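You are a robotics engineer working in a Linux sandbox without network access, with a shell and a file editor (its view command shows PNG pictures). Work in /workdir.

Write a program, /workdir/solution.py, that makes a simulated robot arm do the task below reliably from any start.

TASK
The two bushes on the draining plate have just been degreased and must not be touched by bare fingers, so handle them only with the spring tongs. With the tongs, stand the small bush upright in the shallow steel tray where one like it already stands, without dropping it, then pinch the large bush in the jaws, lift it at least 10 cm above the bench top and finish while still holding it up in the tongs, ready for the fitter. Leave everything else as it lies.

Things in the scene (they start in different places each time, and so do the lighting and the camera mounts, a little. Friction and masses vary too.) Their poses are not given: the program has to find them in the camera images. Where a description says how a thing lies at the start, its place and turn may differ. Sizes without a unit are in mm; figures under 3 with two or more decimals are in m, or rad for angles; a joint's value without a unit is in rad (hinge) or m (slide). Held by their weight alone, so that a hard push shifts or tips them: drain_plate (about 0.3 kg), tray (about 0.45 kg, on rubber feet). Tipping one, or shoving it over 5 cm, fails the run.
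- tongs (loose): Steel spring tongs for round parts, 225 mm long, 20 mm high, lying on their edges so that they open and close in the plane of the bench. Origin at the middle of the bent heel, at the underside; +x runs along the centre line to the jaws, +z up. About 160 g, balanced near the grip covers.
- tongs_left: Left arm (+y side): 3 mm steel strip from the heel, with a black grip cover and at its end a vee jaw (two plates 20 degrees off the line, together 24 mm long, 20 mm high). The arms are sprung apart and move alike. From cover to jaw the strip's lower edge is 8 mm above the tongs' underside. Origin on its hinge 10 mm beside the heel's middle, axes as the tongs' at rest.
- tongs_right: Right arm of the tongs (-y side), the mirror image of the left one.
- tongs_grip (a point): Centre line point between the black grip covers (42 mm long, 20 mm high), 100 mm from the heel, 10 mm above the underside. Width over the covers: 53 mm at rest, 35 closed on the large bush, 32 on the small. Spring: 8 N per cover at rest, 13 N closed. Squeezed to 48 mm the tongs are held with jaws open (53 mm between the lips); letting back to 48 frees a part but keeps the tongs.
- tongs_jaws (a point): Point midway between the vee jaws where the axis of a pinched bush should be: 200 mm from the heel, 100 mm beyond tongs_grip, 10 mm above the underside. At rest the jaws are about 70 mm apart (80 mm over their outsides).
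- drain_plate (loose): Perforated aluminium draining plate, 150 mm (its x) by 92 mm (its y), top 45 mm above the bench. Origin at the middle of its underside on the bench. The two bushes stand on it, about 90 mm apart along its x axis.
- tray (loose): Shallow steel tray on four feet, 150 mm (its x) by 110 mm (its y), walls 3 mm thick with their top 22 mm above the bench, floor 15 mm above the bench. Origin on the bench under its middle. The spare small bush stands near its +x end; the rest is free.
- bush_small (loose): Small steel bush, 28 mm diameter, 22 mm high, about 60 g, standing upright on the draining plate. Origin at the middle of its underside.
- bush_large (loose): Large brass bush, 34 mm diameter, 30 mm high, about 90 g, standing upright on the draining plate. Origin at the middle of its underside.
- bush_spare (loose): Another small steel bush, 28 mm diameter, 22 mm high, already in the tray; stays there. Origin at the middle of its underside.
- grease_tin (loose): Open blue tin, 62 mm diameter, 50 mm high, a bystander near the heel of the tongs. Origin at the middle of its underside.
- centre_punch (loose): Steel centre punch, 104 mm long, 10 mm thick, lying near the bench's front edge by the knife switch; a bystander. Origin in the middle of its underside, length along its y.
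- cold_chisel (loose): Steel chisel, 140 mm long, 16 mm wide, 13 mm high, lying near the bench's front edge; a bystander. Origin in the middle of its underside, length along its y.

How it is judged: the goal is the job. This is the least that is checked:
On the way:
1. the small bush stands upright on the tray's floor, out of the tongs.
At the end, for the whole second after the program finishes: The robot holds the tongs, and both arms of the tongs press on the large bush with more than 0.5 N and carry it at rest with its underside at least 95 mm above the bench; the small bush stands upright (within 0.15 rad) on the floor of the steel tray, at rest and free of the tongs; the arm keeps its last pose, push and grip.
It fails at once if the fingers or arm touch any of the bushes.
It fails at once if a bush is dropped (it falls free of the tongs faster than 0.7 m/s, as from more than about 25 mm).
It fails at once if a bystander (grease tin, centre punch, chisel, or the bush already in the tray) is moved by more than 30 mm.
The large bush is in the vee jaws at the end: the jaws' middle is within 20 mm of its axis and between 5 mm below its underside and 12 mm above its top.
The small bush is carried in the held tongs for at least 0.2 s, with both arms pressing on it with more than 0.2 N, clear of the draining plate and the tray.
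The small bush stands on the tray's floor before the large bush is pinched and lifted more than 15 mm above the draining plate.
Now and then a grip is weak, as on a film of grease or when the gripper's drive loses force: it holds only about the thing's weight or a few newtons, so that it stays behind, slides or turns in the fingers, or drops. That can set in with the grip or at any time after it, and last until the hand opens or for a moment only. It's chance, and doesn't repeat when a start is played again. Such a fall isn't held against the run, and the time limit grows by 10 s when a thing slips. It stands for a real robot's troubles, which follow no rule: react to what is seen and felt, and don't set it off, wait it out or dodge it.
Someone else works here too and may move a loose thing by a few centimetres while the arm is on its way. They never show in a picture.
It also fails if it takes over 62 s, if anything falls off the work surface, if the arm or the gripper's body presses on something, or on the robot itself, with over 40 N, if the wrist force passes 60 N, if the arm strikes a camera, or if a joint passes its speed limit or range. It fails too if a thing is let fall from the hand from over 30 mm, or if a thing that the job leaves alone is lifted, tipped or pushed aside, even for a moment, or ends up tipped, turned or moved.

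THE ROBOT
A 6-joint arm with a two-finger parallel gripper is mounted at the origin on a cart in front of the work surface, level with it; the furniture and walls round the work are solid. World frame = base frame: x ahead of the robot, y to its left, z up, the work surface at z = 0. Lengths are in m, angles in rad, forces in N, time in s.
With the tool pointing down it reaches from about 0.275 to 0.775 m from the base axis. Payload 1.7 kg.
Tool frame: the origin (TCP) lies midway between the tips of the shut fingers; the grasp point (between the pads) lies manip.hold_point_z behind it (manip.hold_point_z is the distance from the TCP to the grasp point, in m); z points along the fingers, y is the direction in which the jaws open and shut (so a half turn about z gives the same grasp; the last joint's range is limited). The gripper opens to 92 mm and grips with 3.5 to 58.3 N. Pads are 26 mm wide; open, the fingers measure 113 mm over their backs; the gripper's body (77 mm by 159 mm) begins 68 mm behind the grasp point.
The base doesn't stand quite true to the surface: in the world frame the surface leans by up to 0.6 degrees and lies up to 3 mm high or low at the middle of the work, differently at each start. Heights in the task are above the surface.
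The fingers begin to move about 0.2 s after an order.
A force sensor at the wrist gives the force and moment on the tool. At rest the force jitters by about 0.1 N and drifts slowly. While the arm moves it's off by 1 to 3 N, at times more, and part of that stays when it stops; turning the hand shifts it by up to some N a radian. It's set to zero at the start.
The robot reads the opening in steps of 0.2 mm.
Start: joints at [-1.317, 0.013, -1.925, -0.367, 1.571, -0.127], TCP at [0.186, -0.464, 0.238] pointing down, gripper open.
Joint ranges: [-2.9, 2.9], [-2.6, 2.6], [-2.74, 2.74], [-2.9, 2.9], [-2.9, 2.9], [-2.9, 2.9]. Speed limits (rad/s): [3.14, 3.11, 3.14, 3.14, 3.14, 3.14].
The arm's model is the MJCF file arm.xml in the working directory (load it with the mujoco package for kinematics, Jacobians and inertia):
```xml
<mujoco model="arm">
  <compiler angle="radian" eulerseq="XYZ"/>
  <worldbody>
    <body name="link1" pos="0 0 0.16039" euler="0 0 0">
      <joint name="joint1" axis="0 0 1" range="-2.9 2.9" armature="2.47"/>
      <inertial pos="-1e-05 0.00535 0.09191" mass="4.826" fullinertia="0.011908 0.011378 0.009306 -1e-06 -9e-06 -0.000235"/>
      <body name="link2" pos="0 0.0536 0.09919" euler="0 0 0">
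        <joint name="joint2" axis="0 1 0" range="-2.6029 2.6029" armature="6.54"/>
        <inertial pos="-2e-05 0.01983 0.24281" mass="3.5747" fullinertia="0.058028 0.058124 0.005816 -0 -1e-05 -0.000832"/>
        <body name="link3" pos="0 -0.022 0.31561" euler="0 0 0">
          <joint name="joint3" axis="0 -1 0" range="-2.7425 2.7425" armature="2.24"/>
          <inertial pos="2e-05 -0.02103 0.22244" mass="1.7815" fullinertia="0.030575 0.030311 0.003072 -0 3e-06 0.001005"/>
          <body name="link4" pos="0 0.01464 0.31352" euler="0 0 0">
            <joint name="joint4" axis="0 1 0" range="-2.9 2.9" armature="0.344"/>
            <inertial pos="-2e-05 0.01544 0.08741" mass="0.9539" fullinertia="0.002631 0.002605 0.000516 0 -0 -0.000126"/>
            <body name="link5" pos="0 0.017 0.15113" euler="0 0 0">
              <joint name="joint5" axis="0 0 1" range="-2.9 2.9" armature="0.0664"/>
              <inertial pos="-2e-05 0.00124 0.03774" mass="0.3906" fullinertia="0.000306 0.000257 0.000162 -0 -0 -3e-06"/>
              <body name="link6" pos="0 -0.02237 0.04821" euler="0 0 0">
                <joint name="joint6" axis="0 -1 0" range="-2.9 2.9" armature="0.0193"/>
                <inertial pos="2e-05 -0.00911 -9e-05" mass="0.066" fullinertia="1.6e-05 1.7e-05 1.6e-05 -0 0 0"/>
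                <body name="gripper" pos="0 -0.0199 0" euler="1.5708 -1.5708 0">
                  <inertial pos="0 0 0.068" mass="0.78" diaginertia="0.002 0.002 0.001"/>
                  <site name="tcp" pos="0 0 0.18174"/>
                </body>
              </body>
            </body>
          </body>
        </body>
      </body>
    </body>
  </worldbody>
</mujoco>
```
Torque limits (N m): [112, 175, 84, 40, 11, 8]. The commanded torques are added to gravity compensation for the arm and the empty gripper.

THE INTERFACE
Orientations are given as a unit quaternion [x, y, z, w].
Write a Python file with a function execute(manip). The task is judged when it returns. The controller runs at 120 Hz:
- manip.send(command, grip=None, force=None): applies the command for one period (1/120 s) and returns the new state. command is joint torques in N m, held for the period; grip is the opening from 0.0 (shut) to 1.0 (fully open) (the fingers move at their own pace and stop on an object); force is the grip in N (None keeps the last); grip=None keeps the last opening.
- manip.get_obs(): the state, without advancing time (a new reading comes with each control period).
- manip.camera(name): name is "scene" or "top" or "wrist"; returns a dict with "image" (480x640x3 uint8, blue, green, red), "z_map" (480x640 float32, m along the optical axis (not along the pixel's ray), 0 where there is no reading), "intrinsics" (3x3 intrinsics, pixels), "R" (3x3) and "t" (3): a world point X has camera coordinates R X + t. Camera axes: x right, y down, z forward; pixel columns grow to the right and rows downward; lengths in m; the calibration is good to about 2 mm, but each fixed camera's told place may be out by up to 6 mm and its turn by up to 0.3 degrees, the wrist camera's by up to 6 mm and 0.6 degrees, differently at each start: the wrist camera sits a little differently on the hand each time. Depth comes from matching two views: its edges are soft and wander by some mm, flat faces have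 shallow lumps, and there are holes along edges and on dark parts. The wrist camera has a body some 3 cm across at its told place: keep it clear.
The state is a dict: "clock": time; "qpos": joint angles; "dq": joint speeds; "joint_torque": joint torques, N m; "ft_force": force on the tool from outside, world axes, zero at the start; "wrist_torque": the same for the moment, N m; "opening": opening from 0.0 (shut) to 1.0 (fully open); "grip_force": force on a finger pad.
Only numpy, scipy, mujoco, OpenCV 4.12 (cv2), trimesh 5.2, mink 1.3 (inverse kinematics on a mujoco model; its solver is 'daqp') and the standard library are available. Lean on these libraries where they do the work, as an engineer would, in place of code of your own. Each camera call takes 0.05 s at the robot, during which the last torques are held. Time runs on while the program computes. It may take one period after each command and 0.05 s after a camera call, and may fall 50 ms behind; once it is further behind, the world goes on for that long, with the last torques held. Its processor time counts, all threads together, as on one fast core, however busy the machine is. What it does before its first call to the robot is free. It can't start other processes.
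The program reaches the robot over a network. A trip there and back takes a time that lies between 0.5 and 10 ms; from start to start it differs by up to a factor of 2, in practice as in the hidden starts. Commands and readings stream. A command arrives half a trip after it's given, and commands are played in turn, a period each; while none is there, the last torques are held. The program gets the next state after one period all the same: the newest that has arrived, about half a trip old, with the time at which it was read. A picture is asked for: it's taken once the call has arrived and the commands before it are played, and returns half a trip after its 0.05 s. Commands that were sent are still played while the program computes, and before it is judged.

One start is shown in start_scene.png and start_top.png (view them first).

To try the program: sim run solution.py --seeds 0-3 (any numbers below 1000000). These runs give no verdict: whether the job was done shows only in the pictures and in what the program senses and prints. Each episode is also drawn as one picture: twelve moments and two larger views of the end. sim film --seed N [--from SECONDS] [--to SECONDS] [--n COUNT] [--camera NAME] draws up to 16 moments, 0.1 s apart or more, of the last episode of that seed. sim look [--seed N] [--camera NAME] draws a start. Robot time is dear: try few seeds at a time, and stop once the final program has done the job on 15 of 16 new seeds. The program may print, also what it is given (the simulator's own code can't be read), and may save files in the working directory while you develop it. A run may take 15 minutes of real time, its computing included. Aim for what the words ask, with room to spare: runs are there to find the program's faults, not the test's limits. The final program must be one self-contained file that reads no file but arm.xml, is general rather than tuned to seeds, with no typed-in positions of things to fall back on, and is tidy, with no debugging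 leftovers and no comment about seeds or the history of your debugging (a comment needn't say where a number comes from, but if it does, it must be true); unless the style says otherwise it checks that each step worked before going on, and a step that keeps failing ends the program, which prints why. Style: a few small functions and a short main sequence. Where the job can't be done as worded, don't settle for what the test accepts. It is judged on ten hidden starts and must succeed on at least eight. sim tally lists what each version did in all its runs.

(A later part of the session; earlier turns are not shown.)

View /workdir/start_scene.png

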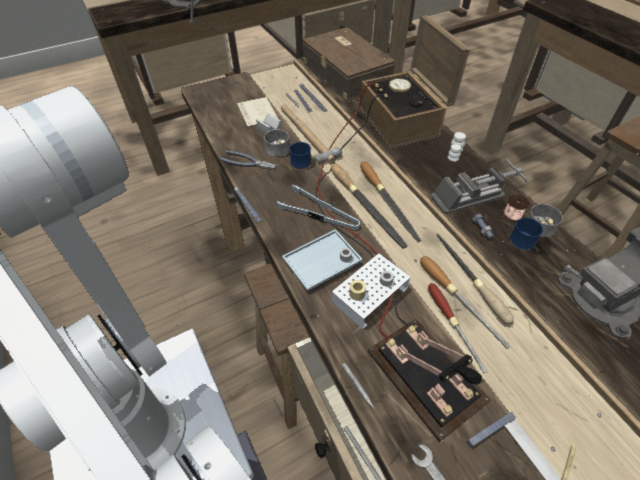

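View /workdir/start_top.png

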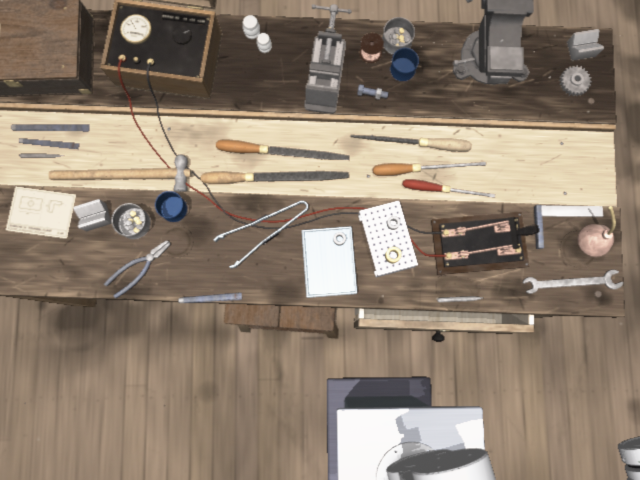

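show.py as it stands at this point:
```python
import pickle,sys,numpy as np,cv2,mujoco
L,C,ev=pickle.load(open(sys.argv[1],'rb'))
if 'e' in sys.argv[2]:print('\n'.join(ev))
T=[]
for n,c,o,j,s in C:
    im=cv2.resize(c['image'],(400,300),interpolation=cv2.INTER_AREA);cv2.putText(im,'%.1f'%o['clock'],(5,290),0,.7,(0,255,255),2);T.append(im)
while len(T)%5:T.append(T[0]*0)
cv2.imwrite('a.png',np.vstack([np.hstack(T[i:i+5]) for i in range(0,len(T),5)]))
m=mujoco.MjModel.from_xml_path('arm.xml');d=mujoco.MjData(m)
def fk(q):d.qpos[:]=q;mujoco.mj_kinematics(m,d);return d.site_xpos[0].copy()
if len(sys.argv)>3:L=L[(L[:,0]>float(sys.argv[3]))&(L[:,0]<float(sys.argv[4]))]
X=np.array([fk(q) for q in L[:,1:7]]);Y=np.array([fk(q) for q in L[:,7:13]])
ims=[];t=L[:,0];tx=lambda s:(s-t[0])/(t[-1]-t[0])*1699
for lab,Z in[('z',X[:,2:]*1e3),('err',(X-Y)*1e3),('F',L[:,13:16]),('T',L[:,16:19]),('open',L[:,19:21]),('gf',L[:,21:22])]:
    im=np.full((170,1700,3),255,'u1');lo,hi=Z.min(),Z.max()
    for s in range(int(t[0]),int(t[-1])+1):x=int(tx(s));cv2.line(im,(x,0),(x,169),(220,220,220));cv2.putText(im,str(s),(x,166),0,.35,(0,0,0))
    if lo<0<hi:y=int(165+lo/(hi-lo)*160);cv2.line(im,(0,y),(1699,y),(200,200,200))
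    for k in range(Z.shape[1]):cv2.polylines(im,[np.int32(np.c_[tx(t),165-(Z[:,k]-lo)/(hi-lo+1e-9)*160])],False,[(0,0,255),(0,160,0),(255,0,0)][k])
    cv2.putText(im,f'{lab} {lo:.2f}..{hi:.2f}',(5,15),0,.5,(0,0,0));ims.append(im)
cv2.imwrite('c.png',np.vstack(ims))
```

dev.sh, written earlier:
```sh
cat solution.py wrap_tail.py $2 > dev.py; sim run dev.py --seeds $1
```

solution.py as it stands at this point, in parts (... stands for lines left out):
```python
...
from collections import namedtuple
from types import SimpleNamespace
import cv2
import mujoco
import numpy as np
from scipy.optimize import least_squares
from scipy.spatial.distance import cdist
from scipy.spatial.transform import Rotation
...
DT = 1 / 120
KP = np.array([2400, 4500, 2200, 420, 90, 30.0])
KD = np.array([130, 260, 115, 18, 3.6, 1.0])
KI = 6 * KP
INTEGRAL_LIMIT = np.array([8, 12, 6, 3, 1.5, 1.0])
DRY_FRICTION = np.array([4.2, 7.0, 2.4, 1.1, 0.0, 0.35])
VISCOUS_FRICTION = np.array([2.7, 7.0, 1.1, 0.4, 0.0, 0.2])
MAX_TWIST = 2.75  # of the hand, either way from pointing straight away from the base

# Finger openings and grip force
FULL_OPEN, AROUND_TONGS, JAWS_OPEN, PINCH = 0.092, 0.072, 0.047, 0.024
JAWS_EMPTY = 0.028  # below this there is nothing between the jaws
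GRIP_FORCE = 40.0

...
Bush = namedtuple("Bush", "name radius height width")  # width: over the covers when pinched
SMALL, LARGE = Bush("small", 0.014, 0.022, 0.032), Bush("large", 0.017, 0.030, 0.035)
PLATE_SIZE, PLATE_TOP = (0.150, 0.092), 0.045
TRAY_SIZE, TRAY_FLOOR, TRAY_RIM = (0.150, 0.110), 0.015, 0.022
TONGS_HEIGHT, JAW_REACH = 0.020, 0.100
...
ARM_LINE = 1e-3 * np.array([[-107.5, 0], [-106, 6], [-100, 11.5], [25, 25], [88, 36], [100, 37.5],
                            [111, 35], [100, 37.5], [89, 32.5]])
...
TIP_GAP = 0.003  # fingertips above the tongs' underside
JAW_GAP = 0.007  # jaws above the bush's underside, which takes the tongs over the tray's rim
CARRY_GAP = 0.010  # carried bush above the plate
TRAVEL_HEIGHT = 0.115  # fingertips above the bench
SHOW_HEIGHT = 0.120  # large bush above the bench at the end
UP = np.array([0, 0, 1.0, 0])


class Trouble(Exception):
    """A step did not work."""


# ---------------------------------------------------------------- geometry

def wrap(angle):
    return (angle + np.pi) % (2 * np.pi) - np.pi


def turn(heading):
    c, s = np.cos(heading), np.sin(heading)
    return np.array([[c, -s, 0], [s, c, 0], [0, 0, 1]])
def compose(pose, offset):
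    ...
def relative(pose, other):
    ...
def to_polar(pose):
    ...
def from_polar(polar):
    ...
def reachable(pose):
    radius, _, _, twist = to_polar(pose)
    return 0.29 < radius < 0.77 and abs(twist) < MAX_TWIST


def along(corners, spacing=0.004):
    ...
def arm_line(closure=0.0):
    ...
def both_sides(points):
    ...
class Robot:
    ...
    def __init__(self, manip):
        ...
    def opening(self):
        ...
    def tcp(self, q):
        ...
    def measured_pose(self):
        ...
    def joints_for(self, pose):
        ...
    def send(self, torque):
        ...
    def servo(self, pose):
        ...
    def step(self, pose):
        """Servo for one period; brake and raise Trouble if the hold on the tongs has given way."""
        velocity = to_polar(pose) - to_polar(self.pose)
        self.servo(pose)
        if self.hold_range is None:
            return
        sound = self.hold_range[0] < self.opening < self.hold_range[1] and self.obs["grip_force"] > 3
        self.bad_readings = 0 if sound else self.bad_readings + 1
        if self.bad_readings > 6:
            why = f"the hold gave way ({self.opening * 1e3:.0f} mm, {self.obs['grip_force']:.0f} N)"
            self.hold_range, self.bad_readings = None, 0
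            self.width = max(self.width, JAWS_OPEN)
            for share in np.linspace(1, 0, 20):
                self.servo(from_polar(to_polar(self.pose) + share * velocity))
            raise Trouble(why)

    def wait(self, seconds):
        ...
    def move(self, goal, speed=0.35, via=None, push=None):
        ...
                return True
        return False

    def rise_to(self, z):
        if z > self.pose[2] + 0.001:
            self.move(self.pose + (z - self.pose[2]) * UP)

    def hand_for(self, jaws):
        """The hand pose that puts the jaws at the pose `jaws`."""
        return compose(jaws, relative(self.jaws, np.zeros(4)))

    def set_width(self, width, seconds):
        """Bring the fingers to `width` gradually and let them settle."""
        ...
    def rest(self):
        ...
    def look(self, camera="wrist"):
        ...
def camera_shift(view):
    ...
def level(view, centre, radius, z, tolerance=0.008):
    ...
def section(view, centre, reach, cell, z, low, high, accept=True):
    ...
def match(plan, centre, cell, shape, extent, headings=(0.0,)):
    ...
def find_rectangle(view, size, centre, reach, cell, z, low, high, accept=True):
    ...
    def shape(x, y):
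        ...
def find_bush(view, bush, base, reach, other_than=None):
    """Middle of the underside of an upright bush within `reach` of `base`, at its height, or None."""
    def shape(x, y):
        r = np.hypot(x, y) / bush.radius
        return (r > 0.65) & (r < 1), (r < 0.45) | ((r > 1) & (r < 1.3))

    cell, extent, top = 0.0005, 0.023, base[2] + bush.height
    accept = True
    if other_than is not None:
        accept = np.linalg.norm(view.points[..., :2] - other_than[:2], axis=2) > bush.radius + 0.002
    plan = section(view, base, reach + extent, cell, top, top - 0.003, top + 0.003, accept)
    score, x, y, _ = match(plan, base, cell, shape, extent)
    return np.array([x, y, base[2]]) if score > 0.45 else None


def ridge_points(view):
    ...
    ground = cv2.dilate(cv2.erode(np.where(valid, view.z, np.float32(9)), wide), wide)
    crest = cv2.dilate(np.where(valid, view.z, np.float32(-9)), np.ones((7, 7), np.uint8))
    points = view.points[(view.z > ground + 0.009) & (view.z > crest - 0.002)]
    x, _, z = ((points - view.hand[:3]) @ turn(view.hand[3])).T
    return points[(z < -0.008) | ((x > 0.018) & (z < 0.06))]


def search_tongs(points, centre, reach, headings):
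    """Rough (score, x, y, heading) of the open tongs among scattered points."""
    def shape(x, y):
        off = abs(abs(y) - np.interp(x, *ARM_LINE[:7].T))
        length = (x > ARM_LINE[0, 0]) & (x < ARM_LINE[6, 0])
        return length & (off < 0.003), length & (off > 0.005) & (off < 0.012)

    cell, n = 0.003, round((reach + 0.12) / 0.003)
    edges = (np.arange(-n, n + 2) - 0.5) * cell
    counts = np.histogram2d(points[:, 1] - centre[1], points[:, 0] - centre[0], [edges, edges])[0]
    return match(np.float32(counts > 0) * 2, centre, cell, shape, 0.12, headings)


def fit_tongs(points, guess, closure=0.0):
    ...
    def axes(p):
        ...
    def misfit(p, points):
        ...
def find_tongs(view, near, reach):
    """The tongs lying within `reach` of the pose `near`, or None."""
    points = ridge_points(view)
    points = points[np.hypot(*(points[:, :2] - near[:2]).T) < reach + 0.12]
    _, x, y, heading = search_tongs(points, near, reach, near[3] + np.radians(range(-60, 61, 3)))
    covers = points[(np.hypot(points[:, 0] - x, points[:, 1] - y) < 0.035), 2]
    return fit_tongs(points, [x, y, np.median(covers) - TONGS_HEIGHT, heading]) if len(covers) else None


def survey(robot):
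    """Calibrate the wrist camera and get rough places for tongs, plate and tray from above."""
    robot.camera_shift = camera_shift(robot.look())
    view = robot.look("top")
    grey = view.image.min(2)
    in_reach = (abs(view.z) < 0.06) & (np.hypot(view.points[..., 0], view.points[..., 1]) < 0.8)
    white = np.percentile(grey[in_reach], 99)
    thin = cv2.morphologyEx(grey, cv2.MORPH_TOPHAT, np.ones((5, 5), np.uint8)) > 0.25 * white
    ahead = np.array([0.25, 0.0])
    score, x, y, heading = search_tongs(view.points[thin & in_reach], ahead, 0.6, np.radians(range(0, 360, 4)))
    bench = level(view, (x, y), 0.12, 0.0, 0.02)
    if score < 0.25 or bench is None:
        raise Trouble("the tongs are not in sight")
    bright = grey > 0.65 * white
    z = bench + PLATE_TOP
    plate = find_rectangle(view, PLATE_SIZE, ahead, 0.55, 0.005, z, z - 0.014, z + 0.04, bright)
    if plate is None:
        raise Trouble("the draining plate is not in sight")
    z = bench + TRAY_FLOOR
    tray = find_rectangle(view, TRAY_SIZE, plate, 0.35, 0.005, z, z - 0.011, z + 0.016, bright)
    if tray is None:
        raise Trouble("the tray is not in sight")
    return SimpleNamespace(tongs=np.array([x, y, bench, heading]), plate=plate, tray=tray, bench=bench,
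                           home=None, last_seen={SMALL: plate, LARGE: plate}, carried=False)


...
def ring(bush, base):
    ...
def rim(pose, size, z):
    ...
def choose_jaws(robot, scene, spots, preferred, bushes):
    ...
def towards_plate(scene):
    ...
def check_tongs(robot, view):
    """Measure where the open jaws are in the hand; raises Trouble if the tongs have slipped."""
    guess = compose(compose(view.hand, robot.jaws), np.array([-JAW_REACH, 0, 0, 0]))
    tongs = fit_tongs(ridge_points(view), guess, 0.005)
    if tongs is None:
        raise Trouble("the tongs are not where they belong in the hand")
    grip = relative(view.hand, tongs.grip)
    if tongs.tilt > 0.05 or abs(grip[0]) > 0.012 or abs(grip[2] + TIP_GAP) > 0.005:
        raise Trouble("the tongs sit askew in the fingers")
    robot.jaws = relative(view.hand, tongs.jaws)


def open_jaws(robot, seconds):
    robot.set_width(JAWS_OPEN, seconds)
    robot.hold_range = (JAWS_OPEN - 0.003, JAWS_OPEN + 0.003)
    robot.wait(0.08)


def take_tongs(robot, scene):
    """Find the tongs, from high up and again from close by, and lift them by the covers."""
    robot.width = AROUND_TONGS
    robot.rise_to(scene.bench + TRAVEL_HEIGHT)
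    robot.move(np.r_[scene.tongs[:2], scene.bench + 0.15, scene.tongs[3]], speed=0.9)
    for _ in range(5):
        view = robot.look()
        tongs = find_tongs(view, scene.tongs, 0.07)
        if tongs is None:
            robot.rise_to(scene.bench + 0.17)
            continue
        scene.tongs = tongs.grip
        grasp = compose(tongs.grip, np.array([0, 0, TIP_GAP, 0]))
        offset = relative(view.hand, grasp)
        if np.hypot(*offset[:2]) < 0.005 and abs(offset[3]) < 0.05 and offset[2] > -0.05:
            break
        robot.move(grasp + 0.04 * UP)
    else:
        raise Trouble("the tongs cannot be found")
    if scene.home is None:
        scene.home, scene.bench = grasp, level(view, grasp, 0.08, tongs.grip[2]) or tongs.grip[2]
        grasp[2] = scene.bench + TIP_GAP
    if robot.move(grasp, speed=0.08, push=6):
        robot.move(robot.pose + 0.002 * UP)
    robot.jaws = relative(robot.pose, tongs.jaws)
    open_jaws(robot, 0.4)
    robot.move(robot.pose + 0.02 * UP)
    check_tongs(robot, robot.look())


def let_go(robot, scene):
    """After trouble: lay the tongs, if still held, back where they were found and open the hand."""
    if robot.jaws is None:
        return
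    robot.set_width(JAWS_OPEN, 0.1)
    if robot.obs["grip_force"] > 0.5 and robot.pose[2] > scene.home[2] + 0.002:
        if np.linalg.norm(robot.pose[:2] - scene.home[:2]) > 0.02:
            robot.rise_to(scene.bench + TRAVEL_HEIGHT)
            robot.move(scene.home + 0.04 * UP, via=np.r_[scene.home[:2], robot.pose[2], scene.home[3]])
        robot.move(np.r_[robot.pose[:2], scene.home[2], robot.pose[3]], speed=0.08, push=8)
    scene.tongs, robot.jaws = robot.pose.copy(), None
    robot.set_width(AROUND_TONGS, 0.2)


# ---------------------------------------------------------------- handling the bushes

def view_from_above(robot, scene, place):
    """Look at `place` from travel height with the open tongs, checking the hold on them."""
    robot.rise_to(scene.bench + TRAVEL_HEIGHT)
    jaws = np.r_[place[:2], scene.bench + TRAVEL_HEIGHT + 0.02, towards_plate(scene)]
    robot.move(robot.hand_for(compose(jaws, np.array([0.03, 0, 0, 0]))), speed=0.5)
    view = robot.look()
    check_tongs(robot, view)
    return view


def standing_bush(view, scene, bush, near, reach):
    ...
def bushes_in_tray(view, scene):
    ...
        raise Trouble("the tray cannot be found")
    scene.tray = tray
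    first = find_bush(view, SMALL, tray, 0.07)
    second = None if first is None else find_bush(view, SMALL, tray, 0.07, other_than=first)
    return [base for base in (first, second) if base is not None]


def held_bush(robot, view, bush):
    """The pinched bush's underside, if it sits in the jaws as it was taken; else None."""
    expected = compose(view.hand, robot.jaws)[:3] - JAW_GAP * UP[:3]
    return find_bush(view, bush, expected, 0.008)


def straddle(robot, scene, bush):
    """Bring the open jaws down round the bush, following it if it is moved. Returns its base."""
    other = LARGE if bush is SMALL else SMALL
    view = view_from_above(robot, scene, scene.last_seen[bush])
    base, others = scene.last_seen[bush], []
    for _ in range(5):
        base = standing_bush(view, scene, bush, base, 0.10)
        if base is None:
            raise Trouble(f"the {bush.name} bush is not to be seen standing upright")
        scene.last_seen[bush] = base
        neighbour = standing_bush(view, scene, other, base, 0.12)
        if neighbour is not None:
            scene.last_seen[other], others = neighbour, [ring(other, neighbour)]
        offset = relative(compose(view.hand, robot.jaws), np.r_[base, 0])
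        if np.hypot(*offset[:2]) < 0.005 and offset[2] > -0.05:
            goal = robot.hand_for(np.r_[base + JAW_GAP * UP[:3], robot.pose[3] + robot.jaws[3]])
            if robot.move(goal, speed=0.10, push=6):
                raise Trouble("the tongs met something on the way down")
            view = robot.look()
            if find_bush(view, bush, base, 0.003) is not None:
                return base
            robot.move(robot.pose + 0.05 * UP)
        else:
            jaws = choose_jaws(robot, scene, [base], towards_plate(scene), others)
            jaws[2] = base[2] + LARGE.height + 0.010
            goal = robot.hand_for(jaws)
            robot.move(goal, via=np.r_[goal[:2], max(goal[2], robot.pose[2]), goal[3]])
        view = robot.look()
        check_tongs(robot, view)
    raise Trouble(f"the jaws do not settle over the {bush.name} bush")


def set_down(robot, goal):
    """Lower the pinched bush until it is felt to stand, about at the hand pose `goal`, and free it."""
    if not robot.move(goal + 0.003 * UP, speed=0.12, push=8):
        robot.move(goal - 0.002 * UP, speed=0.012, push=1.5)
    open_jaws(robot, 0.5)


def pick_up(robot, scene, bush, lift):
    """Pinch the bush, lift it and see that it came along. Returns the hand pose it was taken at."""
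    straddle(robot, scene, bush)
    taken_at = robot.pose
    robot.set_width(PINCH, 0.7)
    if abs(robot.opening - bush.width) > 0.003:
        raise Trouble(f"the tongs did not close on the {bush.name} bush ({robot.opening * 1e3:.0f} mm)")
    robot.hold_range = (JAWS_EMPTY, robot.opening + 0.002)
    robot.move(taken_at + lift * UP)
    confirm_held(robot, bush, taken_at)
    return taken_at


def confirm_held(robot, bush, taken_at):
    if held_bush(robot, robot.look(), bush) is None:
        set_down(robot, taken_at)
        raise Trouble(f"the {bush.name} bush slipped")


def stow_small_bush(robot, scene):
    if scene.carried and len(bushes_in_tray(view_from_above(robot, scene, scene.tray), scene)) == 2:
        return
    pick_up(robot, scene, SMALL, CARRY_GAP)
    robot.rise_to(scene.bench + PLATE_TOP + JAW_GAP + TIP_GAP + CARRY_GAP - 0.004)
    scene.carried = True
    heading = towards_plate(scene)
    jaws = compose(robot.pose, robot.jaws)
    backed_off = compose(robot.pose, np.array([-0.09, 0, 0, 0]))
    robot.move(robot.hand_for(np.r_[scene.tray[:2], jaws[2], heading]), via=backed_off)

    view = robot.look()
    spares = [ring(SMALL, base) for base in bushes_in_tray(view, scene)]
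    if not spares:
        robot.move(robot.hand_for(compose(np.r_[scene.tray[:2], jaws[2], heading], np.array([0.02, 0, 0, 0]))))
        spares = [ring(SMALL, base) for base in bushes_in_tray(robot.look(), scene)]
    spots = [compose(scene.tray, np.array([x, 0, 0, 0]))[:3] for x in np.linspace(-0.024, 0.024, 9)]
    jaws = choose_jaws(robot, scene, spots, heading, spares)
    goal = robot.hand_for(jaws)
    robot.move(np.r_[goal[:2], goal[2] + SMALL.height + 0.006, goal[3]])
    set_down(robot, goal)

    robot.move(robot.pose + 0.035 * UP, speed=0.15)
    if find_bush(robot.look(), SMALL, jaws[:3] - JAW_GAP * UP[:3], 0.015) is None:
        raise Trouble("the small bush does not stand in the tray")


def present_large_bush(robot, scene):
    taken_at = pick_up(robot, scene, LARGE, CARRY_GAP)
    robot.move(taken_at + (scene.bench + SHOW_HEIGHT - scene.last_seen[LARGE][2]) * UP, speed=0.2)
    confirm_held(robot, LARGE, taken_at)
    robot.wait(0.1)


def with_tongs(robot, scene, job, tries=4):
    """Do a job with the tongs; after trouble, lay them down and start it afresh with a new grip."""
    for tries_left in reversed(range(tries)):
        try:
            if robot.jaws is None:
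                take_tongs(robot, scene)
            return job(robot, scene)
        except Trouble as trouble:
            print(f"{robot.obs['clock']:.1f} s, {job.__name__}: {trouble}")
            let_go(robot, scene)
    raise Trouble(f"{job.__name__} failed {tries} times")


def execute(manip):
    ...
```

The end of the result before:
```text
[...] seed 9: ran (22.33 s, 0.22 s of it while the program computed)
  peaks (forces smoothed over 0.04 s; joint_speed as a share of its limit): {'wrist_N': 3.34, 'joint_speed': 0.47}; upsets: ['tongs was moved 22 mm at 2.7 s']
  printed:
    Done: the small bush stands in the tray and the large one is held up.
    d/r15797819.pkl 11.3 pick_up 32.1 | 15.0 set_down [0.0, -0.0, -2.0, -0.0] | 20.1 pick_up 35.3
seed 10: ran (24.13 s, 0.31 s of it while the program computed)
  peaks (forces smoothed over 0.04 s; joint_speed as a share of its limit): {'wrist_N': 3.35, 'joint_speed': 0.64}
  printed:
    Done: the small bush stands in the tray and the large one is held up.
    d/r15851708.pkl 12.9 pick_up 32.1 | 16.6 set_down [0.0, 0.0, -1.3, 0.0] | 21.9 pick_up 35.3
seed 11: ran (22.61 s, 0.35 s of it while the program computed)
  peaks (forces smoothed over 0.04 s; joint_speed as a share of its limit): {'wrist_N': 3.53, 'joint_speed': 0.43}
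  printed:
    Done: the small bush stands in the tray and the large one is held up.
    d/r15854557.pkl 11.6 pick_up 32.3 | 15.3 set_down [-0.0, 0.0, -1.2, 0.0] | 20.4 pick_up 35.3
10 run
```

```bash
cd /workdir; cat > t6.py <<'E'
import pickle,glob,numpy as np,cv2,solution as S
np.set_printoptions(precision=3,suppress=True)
class M:
    def __init__(s,o,c):s.o,s.c=o,c
    def get_obs(s):return s.o
    def send(s,*a):return s.o
    def camera(s,n):return s.c[n]
m0=S.match
def m(plan,centre,cell,shape,extent,headings=(0.,)):
    r=m0(plan,centre,cell,shape,extent,headings)
    n=len(plan)//2;y,x=np.mgrid[-n:n+1,-n:n+1]*cell;p=plan.copy()
    d=np.array([x+centre[0]-r[1],y+centre[1]-r[2]]);c,s=np.cos(r[3]),np.sin(r[3])
    p[(abs(c*d[0]+s*d[1])<(.12 if cell<.004 else .08))&(abs(c*d[1]-s*d[0])<.055)]=0 if cell<.004 else -1
    flip=m0(plan,centre,cell,shape,extent,[h for h in headings if abs(S.wrap(h-r[3]))>.3])[0] if cell<.004 else 0
    print('%.2f/%.2f/%.2f'%(r[0],m0(p,centre,cell,shape,extent,headings)[0],flip),np.array(r[1:]),end='  ');return r
S.match=m
for f in sorted(glob.glob('d/r*.pkl')):
    L,C,ev=pickle.load(open(f,'rb'))
    S.survey(S.Robot(M(C[0][2],{'wrist':C[0][1],'top':C[1][1]})));print()
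    sc=[(float(a.split()[2]),'None' in b,b.split()[0]) for a,b in zip(ev,ev[1:]) if a.split()[1]=='match' and b.split()[1]=='find_bush']
    print('   ',f,'min found',min(s for s in sc if not s[1]),'max none',max(s for s in sc if s[1]), [e.split()[-1] for e in ev if 'choose' in e],'tongs',[a.split()[2] for a,b in zip(ev,ev[1:]) if 'match' in a and 'fit_t' in b],'tray',[a.split()[2] for a,b in zip(ev[3:],ev[4:]) if 'match' in a and 'match' in b])
E
python t6.py; python show.py d/r15797819.pkl n 12 16
```

View /workdir/c.png

```text
0.73/0.20/0.38 [0.505 0.42  4.887]  0.78/0.21/0.00 [0.52  0.035 3.002]  0.96/0.30/0.00 [0.53  0.215 0.   ]  
    d/r15613809.pkl min found (0.59, False, '8.5') max none (0.19, True, '17.6') ['np.float64(0.0))', 'np.float64(0.0))', 'np.float64(0.0))'] tongs ['0.68', '0.81'] tray ['0.58']
0.70/0.16/0.40 [0.49  0.417 4.747]  0.79/0.19/0.00 [0.475 0.035 2.932]  0.94/0.26/0.00 [0.53  0.185 0.   ]  
    d/r15613885.pkl min found (0.55, False, '8.5') max none (0.32, True, '17.6') ['np.float64(0.0))', 'np.float64(0.35))', 'np.float64(0.0))'] tongs ['0.65', '0.74'] tray ['0.6']
0.73/0.16/0.43 [0.502 0.432 5.445]  0.85/0.21/0.00 [0.485 0.005 0.   ]  0.93/0.36/0.00 [0.475 0.225 0.   ]  
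    d/r15716387.pkl min found (0.54, False, '8.8') max none (0.18, True, '13.4') ['np.float64(0.0))', 'np.float64(0.0))', 'np.float64(0.0))'] tongs ['0.59', '0.78'] tray ['0.6']
0.77/0.21/0.39 [0.514 0.453 5.236]  0.78/0.22/0.00 [0.47  0.02  0.209]  0.83/0.18/0.00 [0.46  0.21  3.002]  
    d/r15718661.pkl min found (0.54, False, '9.0') max none (0.18, True, '18.0') ['np.float64(0.0))', 'np.float64(-0.17))', 'np.float64(0.0))'] tongs ['0.68', '0.74'] tray ['0.58']
0.59/0.24/0.36 [0.505 0.426 4.608]  0.74/0.22/0.00 [0.475 0.02  3.002]  0.85/0.20/0.00 [0.525 0.195 0.   ]  
    d/r15718768.pkl min found (0.55, False, '8.6') max none (0.37, True, '17.8') ['np.float64(0.0))', 'np.float64(0.17))', 'np.float64(0.0))'] tongs ['0.56', '0.83'] tray ['0.61']
0.56/0.19/0.41 [0.532 0.42  4.677]  0.84/0.18/0.00 [0.51  0.025 0.209]  0.92/0.34/0.00 [0.53  0.215 0.   ]  
    d/r15721951.pkl min found (0.57, False, '8.6') max none (0.19, True, '18.6') ['np.float64(0.17))', 'np.float64(0.0))', 'np.float64(0.0))'] tongs ['0.62', '0.72'] tray ['0.6']
0.78/0.17/0.37 [0.505 0.465 5.515]  0.86/0.22/0.00 [0.485 0.06  2.862]  0.96/0.30/0.00 [0.545 0.26  0.   ]  
    d/r15790341.pkl min found (0.55, False, '8.8') max none (0.2, True, '18.1') ['np.float64(0.0))', 'np.float64(0.17))', 'np.float64(0.0))'] tongs ['0.73', '0.83'] tray ['0.59']
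0.80/0.20/0.43 [0.466 0.429 5.096]  0.84/0.21/0.00 [0.48  0.06  0.209]  0.97/0.27/0.00 [0.535 0.21  0.   ]  
    d/r15794043.pkl min found (0.67, False, '8.5') max none (0.2, True, '18.1') ['np.float64(-0.17))', 'np.float64(0.17))', 'np.float64(0.0))'] tongs ['0.72', '0.78'] tray ['0.6']
0.70/0.22/0.36 [0.496 0.447 5.236]  0.75/0.22/0.00 [0.525 0.045 0.209]  0.90/0.21/0.00 [0.47 0.23 0.  ]  
    d/r15795333.pkl min found (0.61, False, '8.7') max none (0.2, True, '17.7') ['np.float64(0.0))', 'np.float64(-0.17))', 'np.float64(0.0))'] tongs ['0.61', '0.78'] tray ['0.58']
0.82/0.19/0.36 [0.505 0.402 4.957]  0.84/0.21/0.00 [0.485 0.055 3.072]  0.87/0.35/0.00 [0.485 0.185 0.   ]  
    d/r15797819.pkl min found (0.51, False, '8.2') max none (0.36, True, '17.7') ['np.float64(0.0))', 'np.float64(-0.17))', 'np.float64(0.0))'] tongs ['0.73', '0.78'] tray ['0.58']
0.67/0.16/0.41 [0.535 0.372 2.164]  0.81/0.22/0.00 [0.52  0.03  3.002]  0.88/0.23/0.00 [0.465 0.215 0.   ]  
    d/r15851708.pkl min found (0.53, False, '9.8') max none (0.22, True, '10.5') ['np.float64(0.0))', 'np.float64(-0.17))', 'np.float64(0.0))'] tongs ['0.65', '0.79'] tray ['0.59']
0.75/0.23/0.41 [0.493 0.438 5.096]  0.80/0.19/0.00 [0.505 0.06  0.   ]  0.81/0.36/0.00 [0.535 0.2   0.   ]  
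    d/r15854557.pkl min found (0.73, False, '8.6') max none (0.35, True, '18.0') ['np.float64(0.0))', 'np.float64(0.0))', 'np.float64(0.0))'] tongs ['0.6', '0.79'] tray ['0.6']
```

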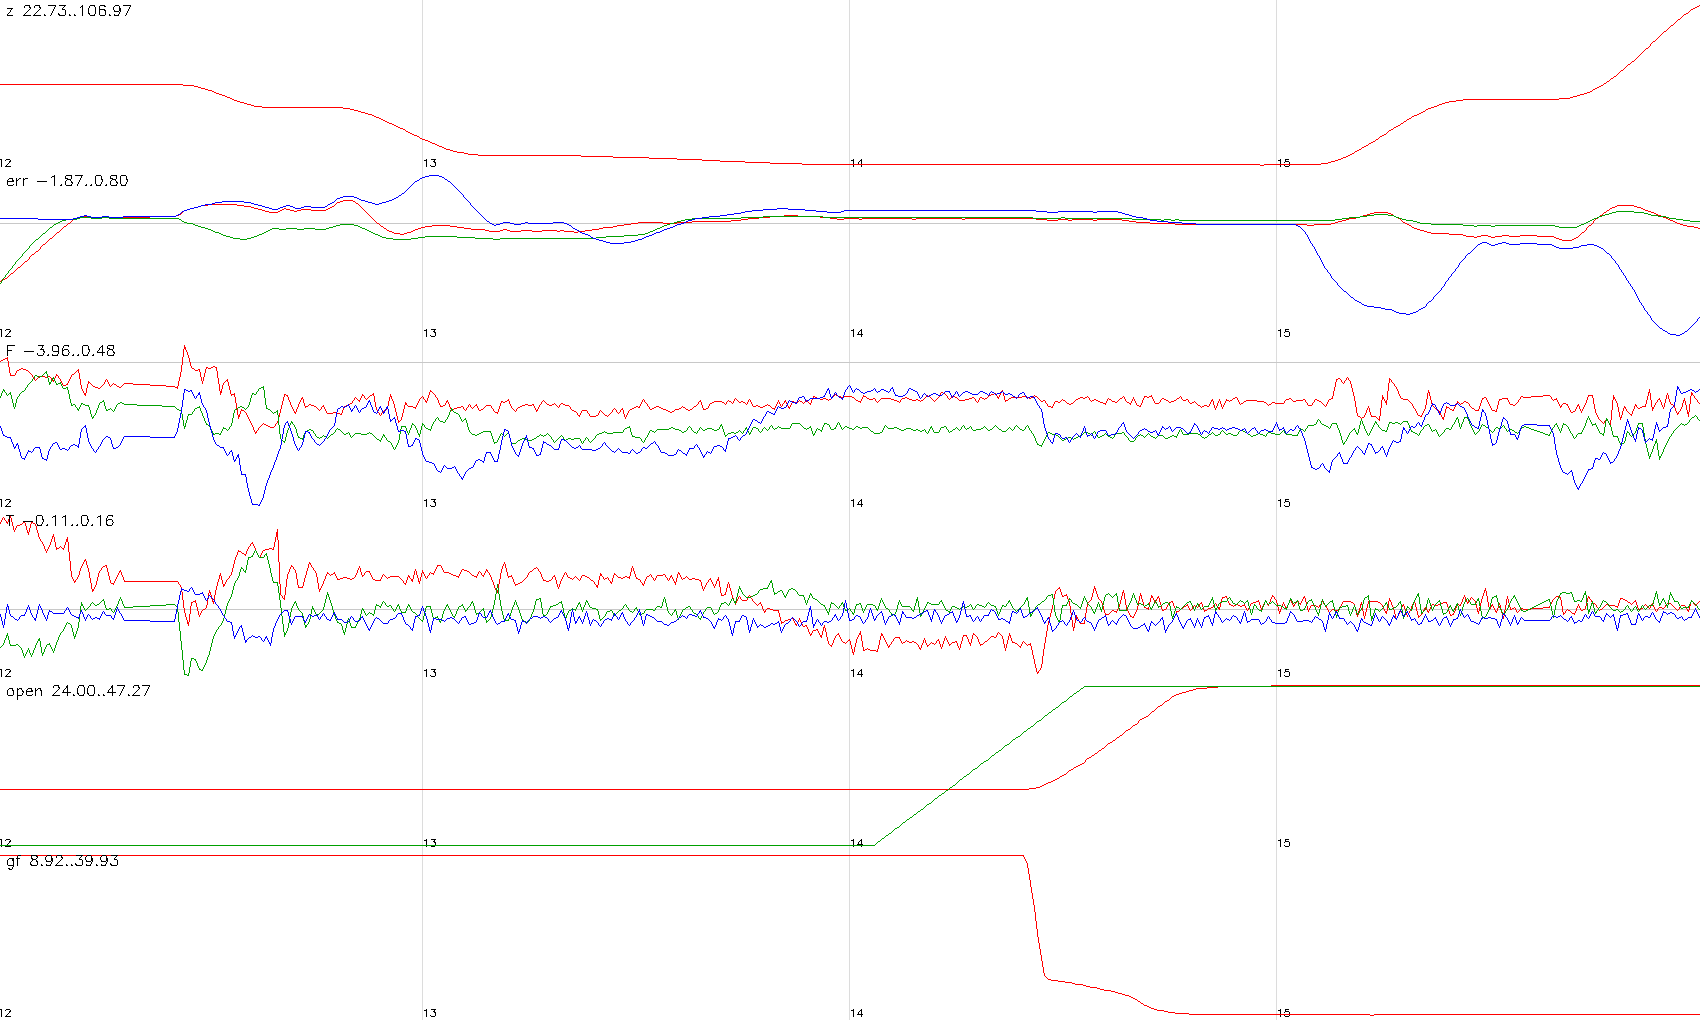

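```bash
cd /workdir; cat > t7.py <<'E'
import pickle,glob,numpy as np,cv2,solution as S
exec(open('t6.py').read().split('m0=')[0].split('True)')[1])
m0=S.match;out=[]
def m(plan,centre,cell,shape,extent,headings=(0.,)):
    r=m0(plan,centre,cell,shape,extent,headings)
    n=len(plan)//2;y,x=np.mgrid[-n:n+1,-n:n+1]*cell
    i,o=shape(x+centre[0]-r[1],y+centre[1]-r[2])
    out.append((r[0],(plan[i].sum()/(abs(plan[i]).sum()+1)-plan[o].sum()/(abs(plan[o]).sum()+1))/2,abs(plan[i]).mean(),m0(np.maximum(plan,0)*2,centre,cell,shape,extent)[0]));return r
S.match=m
for f in sorted(glob.glob('d/r*.pkl')):
    L,C,ev=pickle.load(open(f,'rb'));import ast
    tongs,plate,tray,_=[np.array(v)/1e3 for v in ast.literal_eval(ev[3].split('survey ')[1])]
    for n,c,o,j,sh in C[5:]:
        r=S.Robot(M(o,{'wrist':c}));r.camera_shift=sh;v=r.look()
        z=S.level(v,plate,.1,.045)
        if z is None or v.hand[2]<.08:continue
        for b in(S.SMALL,S.LARGE):
            for dz in(0,-.045):S.find_bush(v,b,np.r_[plate[:2],z+dz],.12)
o=np.array(out);o=o[np.argsort(o[:,0])];print(len(o));print(o[(o[:,0]>.31)&(o[:,0]<.62)].round(2));print(o[o[:,0]<.45].max(0),o[o[:,0]>.45].min(0))
E
python t7.py
```

```text
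240
[[0.31 0.31 0.92 0.29]
 [0.31 0.32 0.93 0.29]
 [0.31 0.31 0.93 0.29]
 [0.31 0.32 0.92 0.29]
 [0.34 0.35 0.93 0.32]
 [0.34 0.35 0.93 0.32]
 [0.34 0.35 0.92 0.32]
 [0.35 0.36 0.94 0.34]
 [0.35 0.36 0.92 0.33]
 [0.51 0.85 0.58 0.5 ]
 [0.53 0.77 0.63 0.49]
 [0.54 0.79 0.68 0.54]
 [0.54 0.73 0.64 0.48]
 [0.55 0.77 0.68 0.53]
 [0.55 0.8  0.68 0.55]
 [0.55 0.8  0.57 0.46]
 [0.57 0.75 0.74 0.56]
 [0.59 0.88 0.66 0.58]
 [0.59 0.85 0.65 0.55]
 [0.6  0.78 0.63 0.49]
 [0.61 0.79 0.67 0.53]
 [0.61 0.85 0.64 0.55]
 [0.61 0.79 0.68 0.54]]
[0.35431582 0.92330253 0.95994914 0.34334606] [0.50975728 0.72598261 0.57122457 0.45522135]
```

```bash
cd /workdir; cat > p1.py <<'E'
s=open('solution.py').read()
def rep(a,b):
    global s
    assert s.count(a)==1,a
    s=s.replace(a,b)
rep('''MAX_TWIST = 2.75  # of the hand, either way from pointing straight away from the base''','''TWIST_RANGE = (-2.85, 2.6)  # of the hand, from pointing straight away from the base''')
rep("abs(twist) < MAX_TWIST","TWIST_RANGE[0] < twist < TWIST_RANGE[1]")
rep('''    """A step did not work."""
''','''    """A step did not work."""


class Slip(Trouble):
    """The hold on the tongs is not sound: they need a new grip."""
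''')
rep("brake and raise Trouble if","brake and raise Slip if")
rep('self.obs["grip_force"] > 3','self.obs["grip_force"] > 0.5')
rep("raise Trouble(why)","raise Slip(why)")
rep("raises Trouble if the tongs have slipped","raises Slip if the tongs have shifted")
rep('Trouble("the tongs are not where','Slip("the tongs are not where')
rep('Trouble("the tongs sit askew','Slip("the tongs sit askew')
rep('Trouble(f"the tongs did not close','Slip(f"the tongs did not close')
rep('Trouble(f"the {bush.name} bush slipped','Slip(f"the {bush.name} bush slipped')
rep('''    return np.array([x, y, base[2]]) if score > 0.45 else None
''','''    inside, _ = shape(*np.meshgrid(*(base[i] - at + (np.arange(len(plan)) - len(plan) // 2) * cell
                                     for i, at in enumerate((x, y)))))
    visible = abs(plan[inside]).mean()  # an arm of the tongs may hide part of the ring
    return np.array([x, y, base[2]]) if score > max(0.33, 0.56 * visible) else None
''')
rep('''def search_tongs(points, centre, reach, headings):''','''def search_tongs(points, centre, reach):''')
rep("shape, 0.12, headings)","shape, 0.12, np.radians(range(0, 360, 3)))")
rep("search_tongs(points, near, reach, near[3] + np.radians(range(-60, 61, 3)))","search_tongs(points, near, reach)")
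rep("ahead, 0.6, np.radians(range(0, 360, 4)))","ahead, 0.6)")
rep('''def survey(robot):''','''def height_under_fingers(view, grasp, bench):
    """Height of the highest flat thing that the fingers would meet beside the grip covers."""
    patch = np.ones((5, 5), np.uint8)
    flat = cv2.morphologyEx(np.nan_to_num(view.z, nan=-9), cv2.MORPH_GRADIENT, patch) < 0.004
    points = view.points[flat & (view.z > bench + 0.012) & (view.z < view.hand[2] - 0.005)]
    x, y, _ = ((points - grasp[:3]) @ turn(grasp[3])).T
    heights = np.sort(points[(abs(x) < 0.017) & (abs(y) > 0.030) & (abs(y) < 0.050), 2])
    return heights[-10] if len(heights) >= 10 else bench


def survey(robot):''')
rep("carried=False)","carried=False, setbacks=0)")
a=s.index("def take_tongs");b=s.index("# ---------------------------------------------------------------- handling the bushes")
s=s[:a]+'''def hover_over_tongs(robot, scene):
    """Find the tongs from high up and again from close by. Returns them and the last picture."""
    places = [np.r_[place[:2], scene.bench + 0.16, scene.tongs[3]]
              for place in (scene.tongs, scene.tongs, scene.tray, scene.plate)]
    robot.rise_to(scene.bench + TRAVEL_HEIGHT)
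    for place in places:
        robot.move(place, speed=0.9)
        for _ in range(4):
            view = robot.look()
            tongs = find_tongs(view, view.hand, 0.10)
            if tongs is None:
                break
            scene.tongs = tongs.grip
            offset = relative(view.hand, tongs.grip)
            if np.hypot(*offset[:2]) < 0.005 and abs(offset[3]) < 0.05 and offset[2] > -0.055:
                return tongs, view
            robot.descend_to(tongs.grip + 0.045 * UP)
        robot.rise_to(scene.bench + TRAVEL_HEIGHT)
    raise Trouble("the tongs cannot be found")


def take_tongs(robot, scene):
    """Grip the tongs by the covers, wherever they lie, and lift them."""
    robot.width = AROUND_TONGS
    tongs, view = hover_over_tongs(robot, scene)
    if scene.home is None:
        scene.bench = level(view, tongs.grip, 0.08, tongs.grip[2]) or tongs.grip[2]
        scene.home = np.r_[tongs.grip[:2], scene.bench + TIP_GAP, tongs.grip[3]]
    grasp = tongs.grip.copy()
    grasp[2] = max(grasp[2], height_under_fingers(view, grasp, scene.bench)) + TIP_GAP
    if grasp[2] > tongs.grip[2] + 0.015:
        raise Trouble("there is no room for the fingers beside the tongs")
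    if robot.move(grasp, speed=0.08, push=6):
        robot.move(robot.pose + 0.002 * UP)
    robot.jaws = relative(robot.pose, tongs.jaws)
    open_jaws(robot, 0.4)
    robot.move(robot.pose + 0.02 * UP)
    check_tongs(robot, robot.look())


def let_go(robot, scene):
    """After a slip: lay the tongs, if still held, back where they were found and open the hand."""
    robot.set_width(JAWS_OPEN, 0.1)
    robot.hold_range = (JAWS_EMPTY, AROUND_TONGS)
    try:
        robot.wait(0.1)
        if np.linalg.norm(robot.pose[:2] - scene.home[:2]) > 0.02:
            robot.rise_to(scene.bench + TRAVEL_HEIGHT)
            robot.descend_to(scene.home + 0.04 * UP)
        robot.move(np.r_[robot.pose[:2], scene.home[2], robot.pose[3]], speed=0.08, push=8)
    except Slip:
        print("The tongs have left the fingers.")
    scene.tongs, robot.jaws = robot.pose.copy(), None
    robot.set_width(AROUND_TONGS, 0.2)


'''+s[b:]
rep('''    def hand_for(''','''    def descend_to(self, goal):
        """Move across first and down last."""
        self.move(goal, via=np.r_[goal[:2], max(goal[2], self.pose[2]), goal[3]])

    def hand_for(''')
rep('''            goal = robot.hand_for(jaws)
            robot.move(goal, via=np.r_[goal[:2], max(goal[2], robot.pose[2]), goal[3]])
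''','''            robot.descend_to(robot.hand_for(jaws))
''')
rep('''    robot.move(robot.hand_for(compose(jaws, np.array([0.03, 0, 0, 0]))), speed=0.5)
''','''    aside = (0, 0.02, -0.02)[scene.setbacks % 3]  # so that the tongs hide something else next time
    robot.move(robot.hand_for(compose(jaws, np.array([0.03, aside, 0, 0]))), speed=0.5)
''')
rep("robot.move(goal - 0.002 * UP, speed=0.012, push=1.5)","robot.move(goal - 0.003 * UP, speed=0.014, push=1.2)")
rep("standing_bush(view, scene, bush, base, 0.10)","standing_bush(view, scene, bush, base, 0.12)")
a=s.index("def stow_small_bush");b=s.index("def present_large_bush")
s=s[:a]+'''def carry_to_tray(robot, scene):
    """Back away from the plate, low down, and stop over the tray. Returns the jaw pose to set down at."""
    robot.rise_to(scene.bench + PLATE_TOP + JAW_GAP + CARRY_GAP)
    heading = towards_plate(scene)
    via = compose(robot.pose, np.array([-0.09, 0, 0, 0]))
    for beyond in (0, 0.025):
        over = np.r_[scene.tray[:2], compose(robot.pose, robot.jaws)[2], heading]
        robot.move(robot.hand_for(compose(over, np.array([beyond, 0, 0, 0]))), via=via)
        spares, via = [ring(SMALL, base) for base in bushes_in_tray(robot.look(), scene)], None
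        if spares:
            break
    else:
        raise Trouble("the spare bush is not to be seen in the tray")
    spots = [compose(scene.tray, np.array([x, 0, 0, 0]))[:3] for x in np.linspace(-0.024, 0.024, 9)]
    return choose_jaws(robot, scene, spots, heading, spares)


def stow_small_bush(robot, scene):
    """Stand the small bush in the tray, unless an interrupted try has left it standing there."""
    if scene.carried and len(bushes_in_tray(view_from_above(robot, scene, scene.tray), scene)) == 2:
        return
    taken_at = pick_up(robot, scene, SMALL)
    scene.carried = True
    try:
        jaws = carry_to_tray(robot, scene)
    except Slip:
        raise
    except Trouble:
        robot.descend_to(taken_at + CARRY_GAP * UP)
        set_down(robot, taken_at)
        raise
    goal = robot.hand_for(jaws)
    robot.move(goal + (SMALL.height + 0.006) * UP)
    set_down(robot, goal)
    robot.move(robot.pose + 0.035 * UP, speed=0.15)
    if find_bush(robot.look(), SMALL, jaws[:3] - JAW_GAP * UP[:3], 0.015) is None:
        raise Trouble("the small bush does not stand in the tray")


'''+s[b:]
rep("def pick_up(robot, scene, bush, lift):","def pick_up(robot, scene, bush):")
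rep("taken_at + lift * UP","taken_at + CARRY_GAP * UP")
rep('''    taken_at = pick_up(robot, scene, LARGE, CARRY_GAP)
''','''    """Lift the large bush well above the bench and see that it is still in the jaws."""
    taken_at = pick_up(robot, scene, LARGE)
''')
a=s.index("def held_bush");b=s.index("def straddle")
s=s[:a]+s[b:]
rep('''    if held_bush(robot, robot.look(), bush) is None:
''','''    """Look that the bush sits in the jaws as it was taken; if not, put it back and raise Slip."""
    view = robot.look()
    if find_bush(view, bush, compose(view.hand, robot.jaws)[:3] - JAW_GAP * UP[:3], 0.008) is None:
''')
rep('''after trouble, lay them down and start it afresh with a new grip."""
    for tries_left in reversed(range(tries)):''','''start it afresh after trouble, with a new grip after a slip."""
    for _ in range(tries):''')
rep('''            let_go(robot, scene)
    raise''','''            scene.setbacks += 1
            if isinstance(trouble, Slip):
                let_go(robot, scene)
    raise''')
open('solution.py','w').write(s)
E
python p1.py
cat > fault.py <<'E'

# Dev-only fault injection at the gripper command. Scenario picked from a shared queue file.
import json as _js
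def _take():
    import glob
    for f in sorted(glob.glob('q/*.json')):
        try:
            _os.rename(f,f+'.used'); return _js.load(open(f+'.used'))
        except OSError: pass
_F=_take(); print('FAULT',_F); _S=dict(n=0,prev=1,t0=None,done=False)
def _fault(s,g,f):
    t=s.robot.obs['clock']; w=g*92
    if _S['prev']*92>=50>w or _S['prev']*92>=25>w:
        _S['n']+=1
        if _S['n']==_F['grip']: _S['t0']=t+_F['after']
    _S['prev']=g
    if _S['t0'] is None or _S['done'] or t<_S['t0']: return g,f
    if w>60 or t>_S['t0']+_F.get('for',99): _S['done']=True; return g,f
    return (g,3.5) if _F['kind']=='weak' else (60/92,f)
E
mkdir -p q; rm -f q/*
echo '{"kind":"weak","grip":1,"after":2.0}' > q/1.json
echo '{"kind":"drop","grip":2,"after":0.7,"for":0.6}' > q/2.json
echo '{"kind":"weak","grip":2,"after":1.65}' > q/3.json
echo '{"kind":"weak","grip":3,"after":1.35,"for":0.4}' > q/4.json
sh dev.sh 20-23 fault.py
```

```text
seed 20: ran (42.78 s, 0.73 s of it while the program computed)
  peaks (forces smoothed over 0.04 s; joint_speed as a share of its limit): {'wrist_N': 7.86, 'joint_speed': 0.84}; upsets: ['tongs was moved 26 mm at 2.2 s']
  printed:
    FAULT {'kind': 'weak', 'grip': 3, 'after': 1.35, 'for': 0.4}
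    24.6 s, present_large_bush: the hold gave way (59 mm, 0 N)
    Done: the small bush stands in the tray and the large one is held up.
    d/r16235866.pkl 13.8 pick_up 32.3 | 18.6 set_down [0.0, 0.0, -1.4, 0.0] | 23.8 pick_up 35.4 | 40.6 pick_up 35.4
seed 21: ran (31.9 s, 0.68 s of it while the program computed)
  peaks (forces smoothed over 0.04 s; joint_speed as a share of its limit): {'wrist_N': 9.0, 'joint_speed': 0.47}
  printed:
    FAULT {'kind': 'weak', 'grip': 1, 'after': 2.0}
    8.0 s, stow_small_bush: the hold gave way (54 mm, 4 N)
    Done: the small bush stands in the tray and the large one is held up.
    d/r16211788.pkl 8.0 pick_up RAISED the hold gave way (54 mm, 4 N) | 20.7 pick_up 32.3 | 24.4 set_down [0.0, 0.0, -0.5, 0.0] | 29.7 pick_up 35.3
seed 22: ran (43.9 s, 0.92 s of it while the program computed)
  peaks (forces smoothed over 0.04 s; joint_speed as a share of its limit): {'wrist_N': 3.44, 'joint_speed': 0.52}
  printed:
    FAULT {'kind': 'drop', 'grip': 2, 'after': 0.7, 'for': 0.6}
    12.2 s, stow_small_bush: the hold gave way (43 mm, 11 N)
    The tongs have left the fingers.
    17.9 s, stow_small_bush: the tongs sit askew in the fingers
    Done: the small bush stands in the tray and the large one is held up.
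    d/r16252992.pkl 11.9 pick_up 32.3 | 32.6 pick_up 32.1 | 36.5 set_down [-0.0, -0.0, -1.1, -0.0] | 41.7 pick_up 35.3
seed 23: ran (35.68 s, 0.87 s of it while the program computed)
  peaks (forces smoothed over 0.04 s; joint_speed as a share of its limit): {'wrist_N': 3.51, 'joint_speed': 0.51}; upsets: ['tongs was moved 27 mm at 2.5 s']
  printed:
    FAULT {'kind': 'weak', 'grip': 2, 'after': 1.65}
    13.3 s, stow_small_bush: the hold gave way (63 mm, 0 N)
    The tongs have left the fingers.
    19.0 s, stow_small_bush: the tongs sit askew in the fingers
    Done: the small bush stands in the tray and the large one is held up.
    d/r16220641.pkl 12.2 pick_up 32.3 | 33.5 pick_up 35.3
seed 20 drawn, picture: /workdir/pics/film_24_20.png
seed 21 drawn, picture: /workdir/pics/film_24_21.png
seed 22 drawn, picture: /workdir/pics/film_24_22.png
seed 23 drawn, picture: /workdir/pics/film_24_23.png
4 run
```

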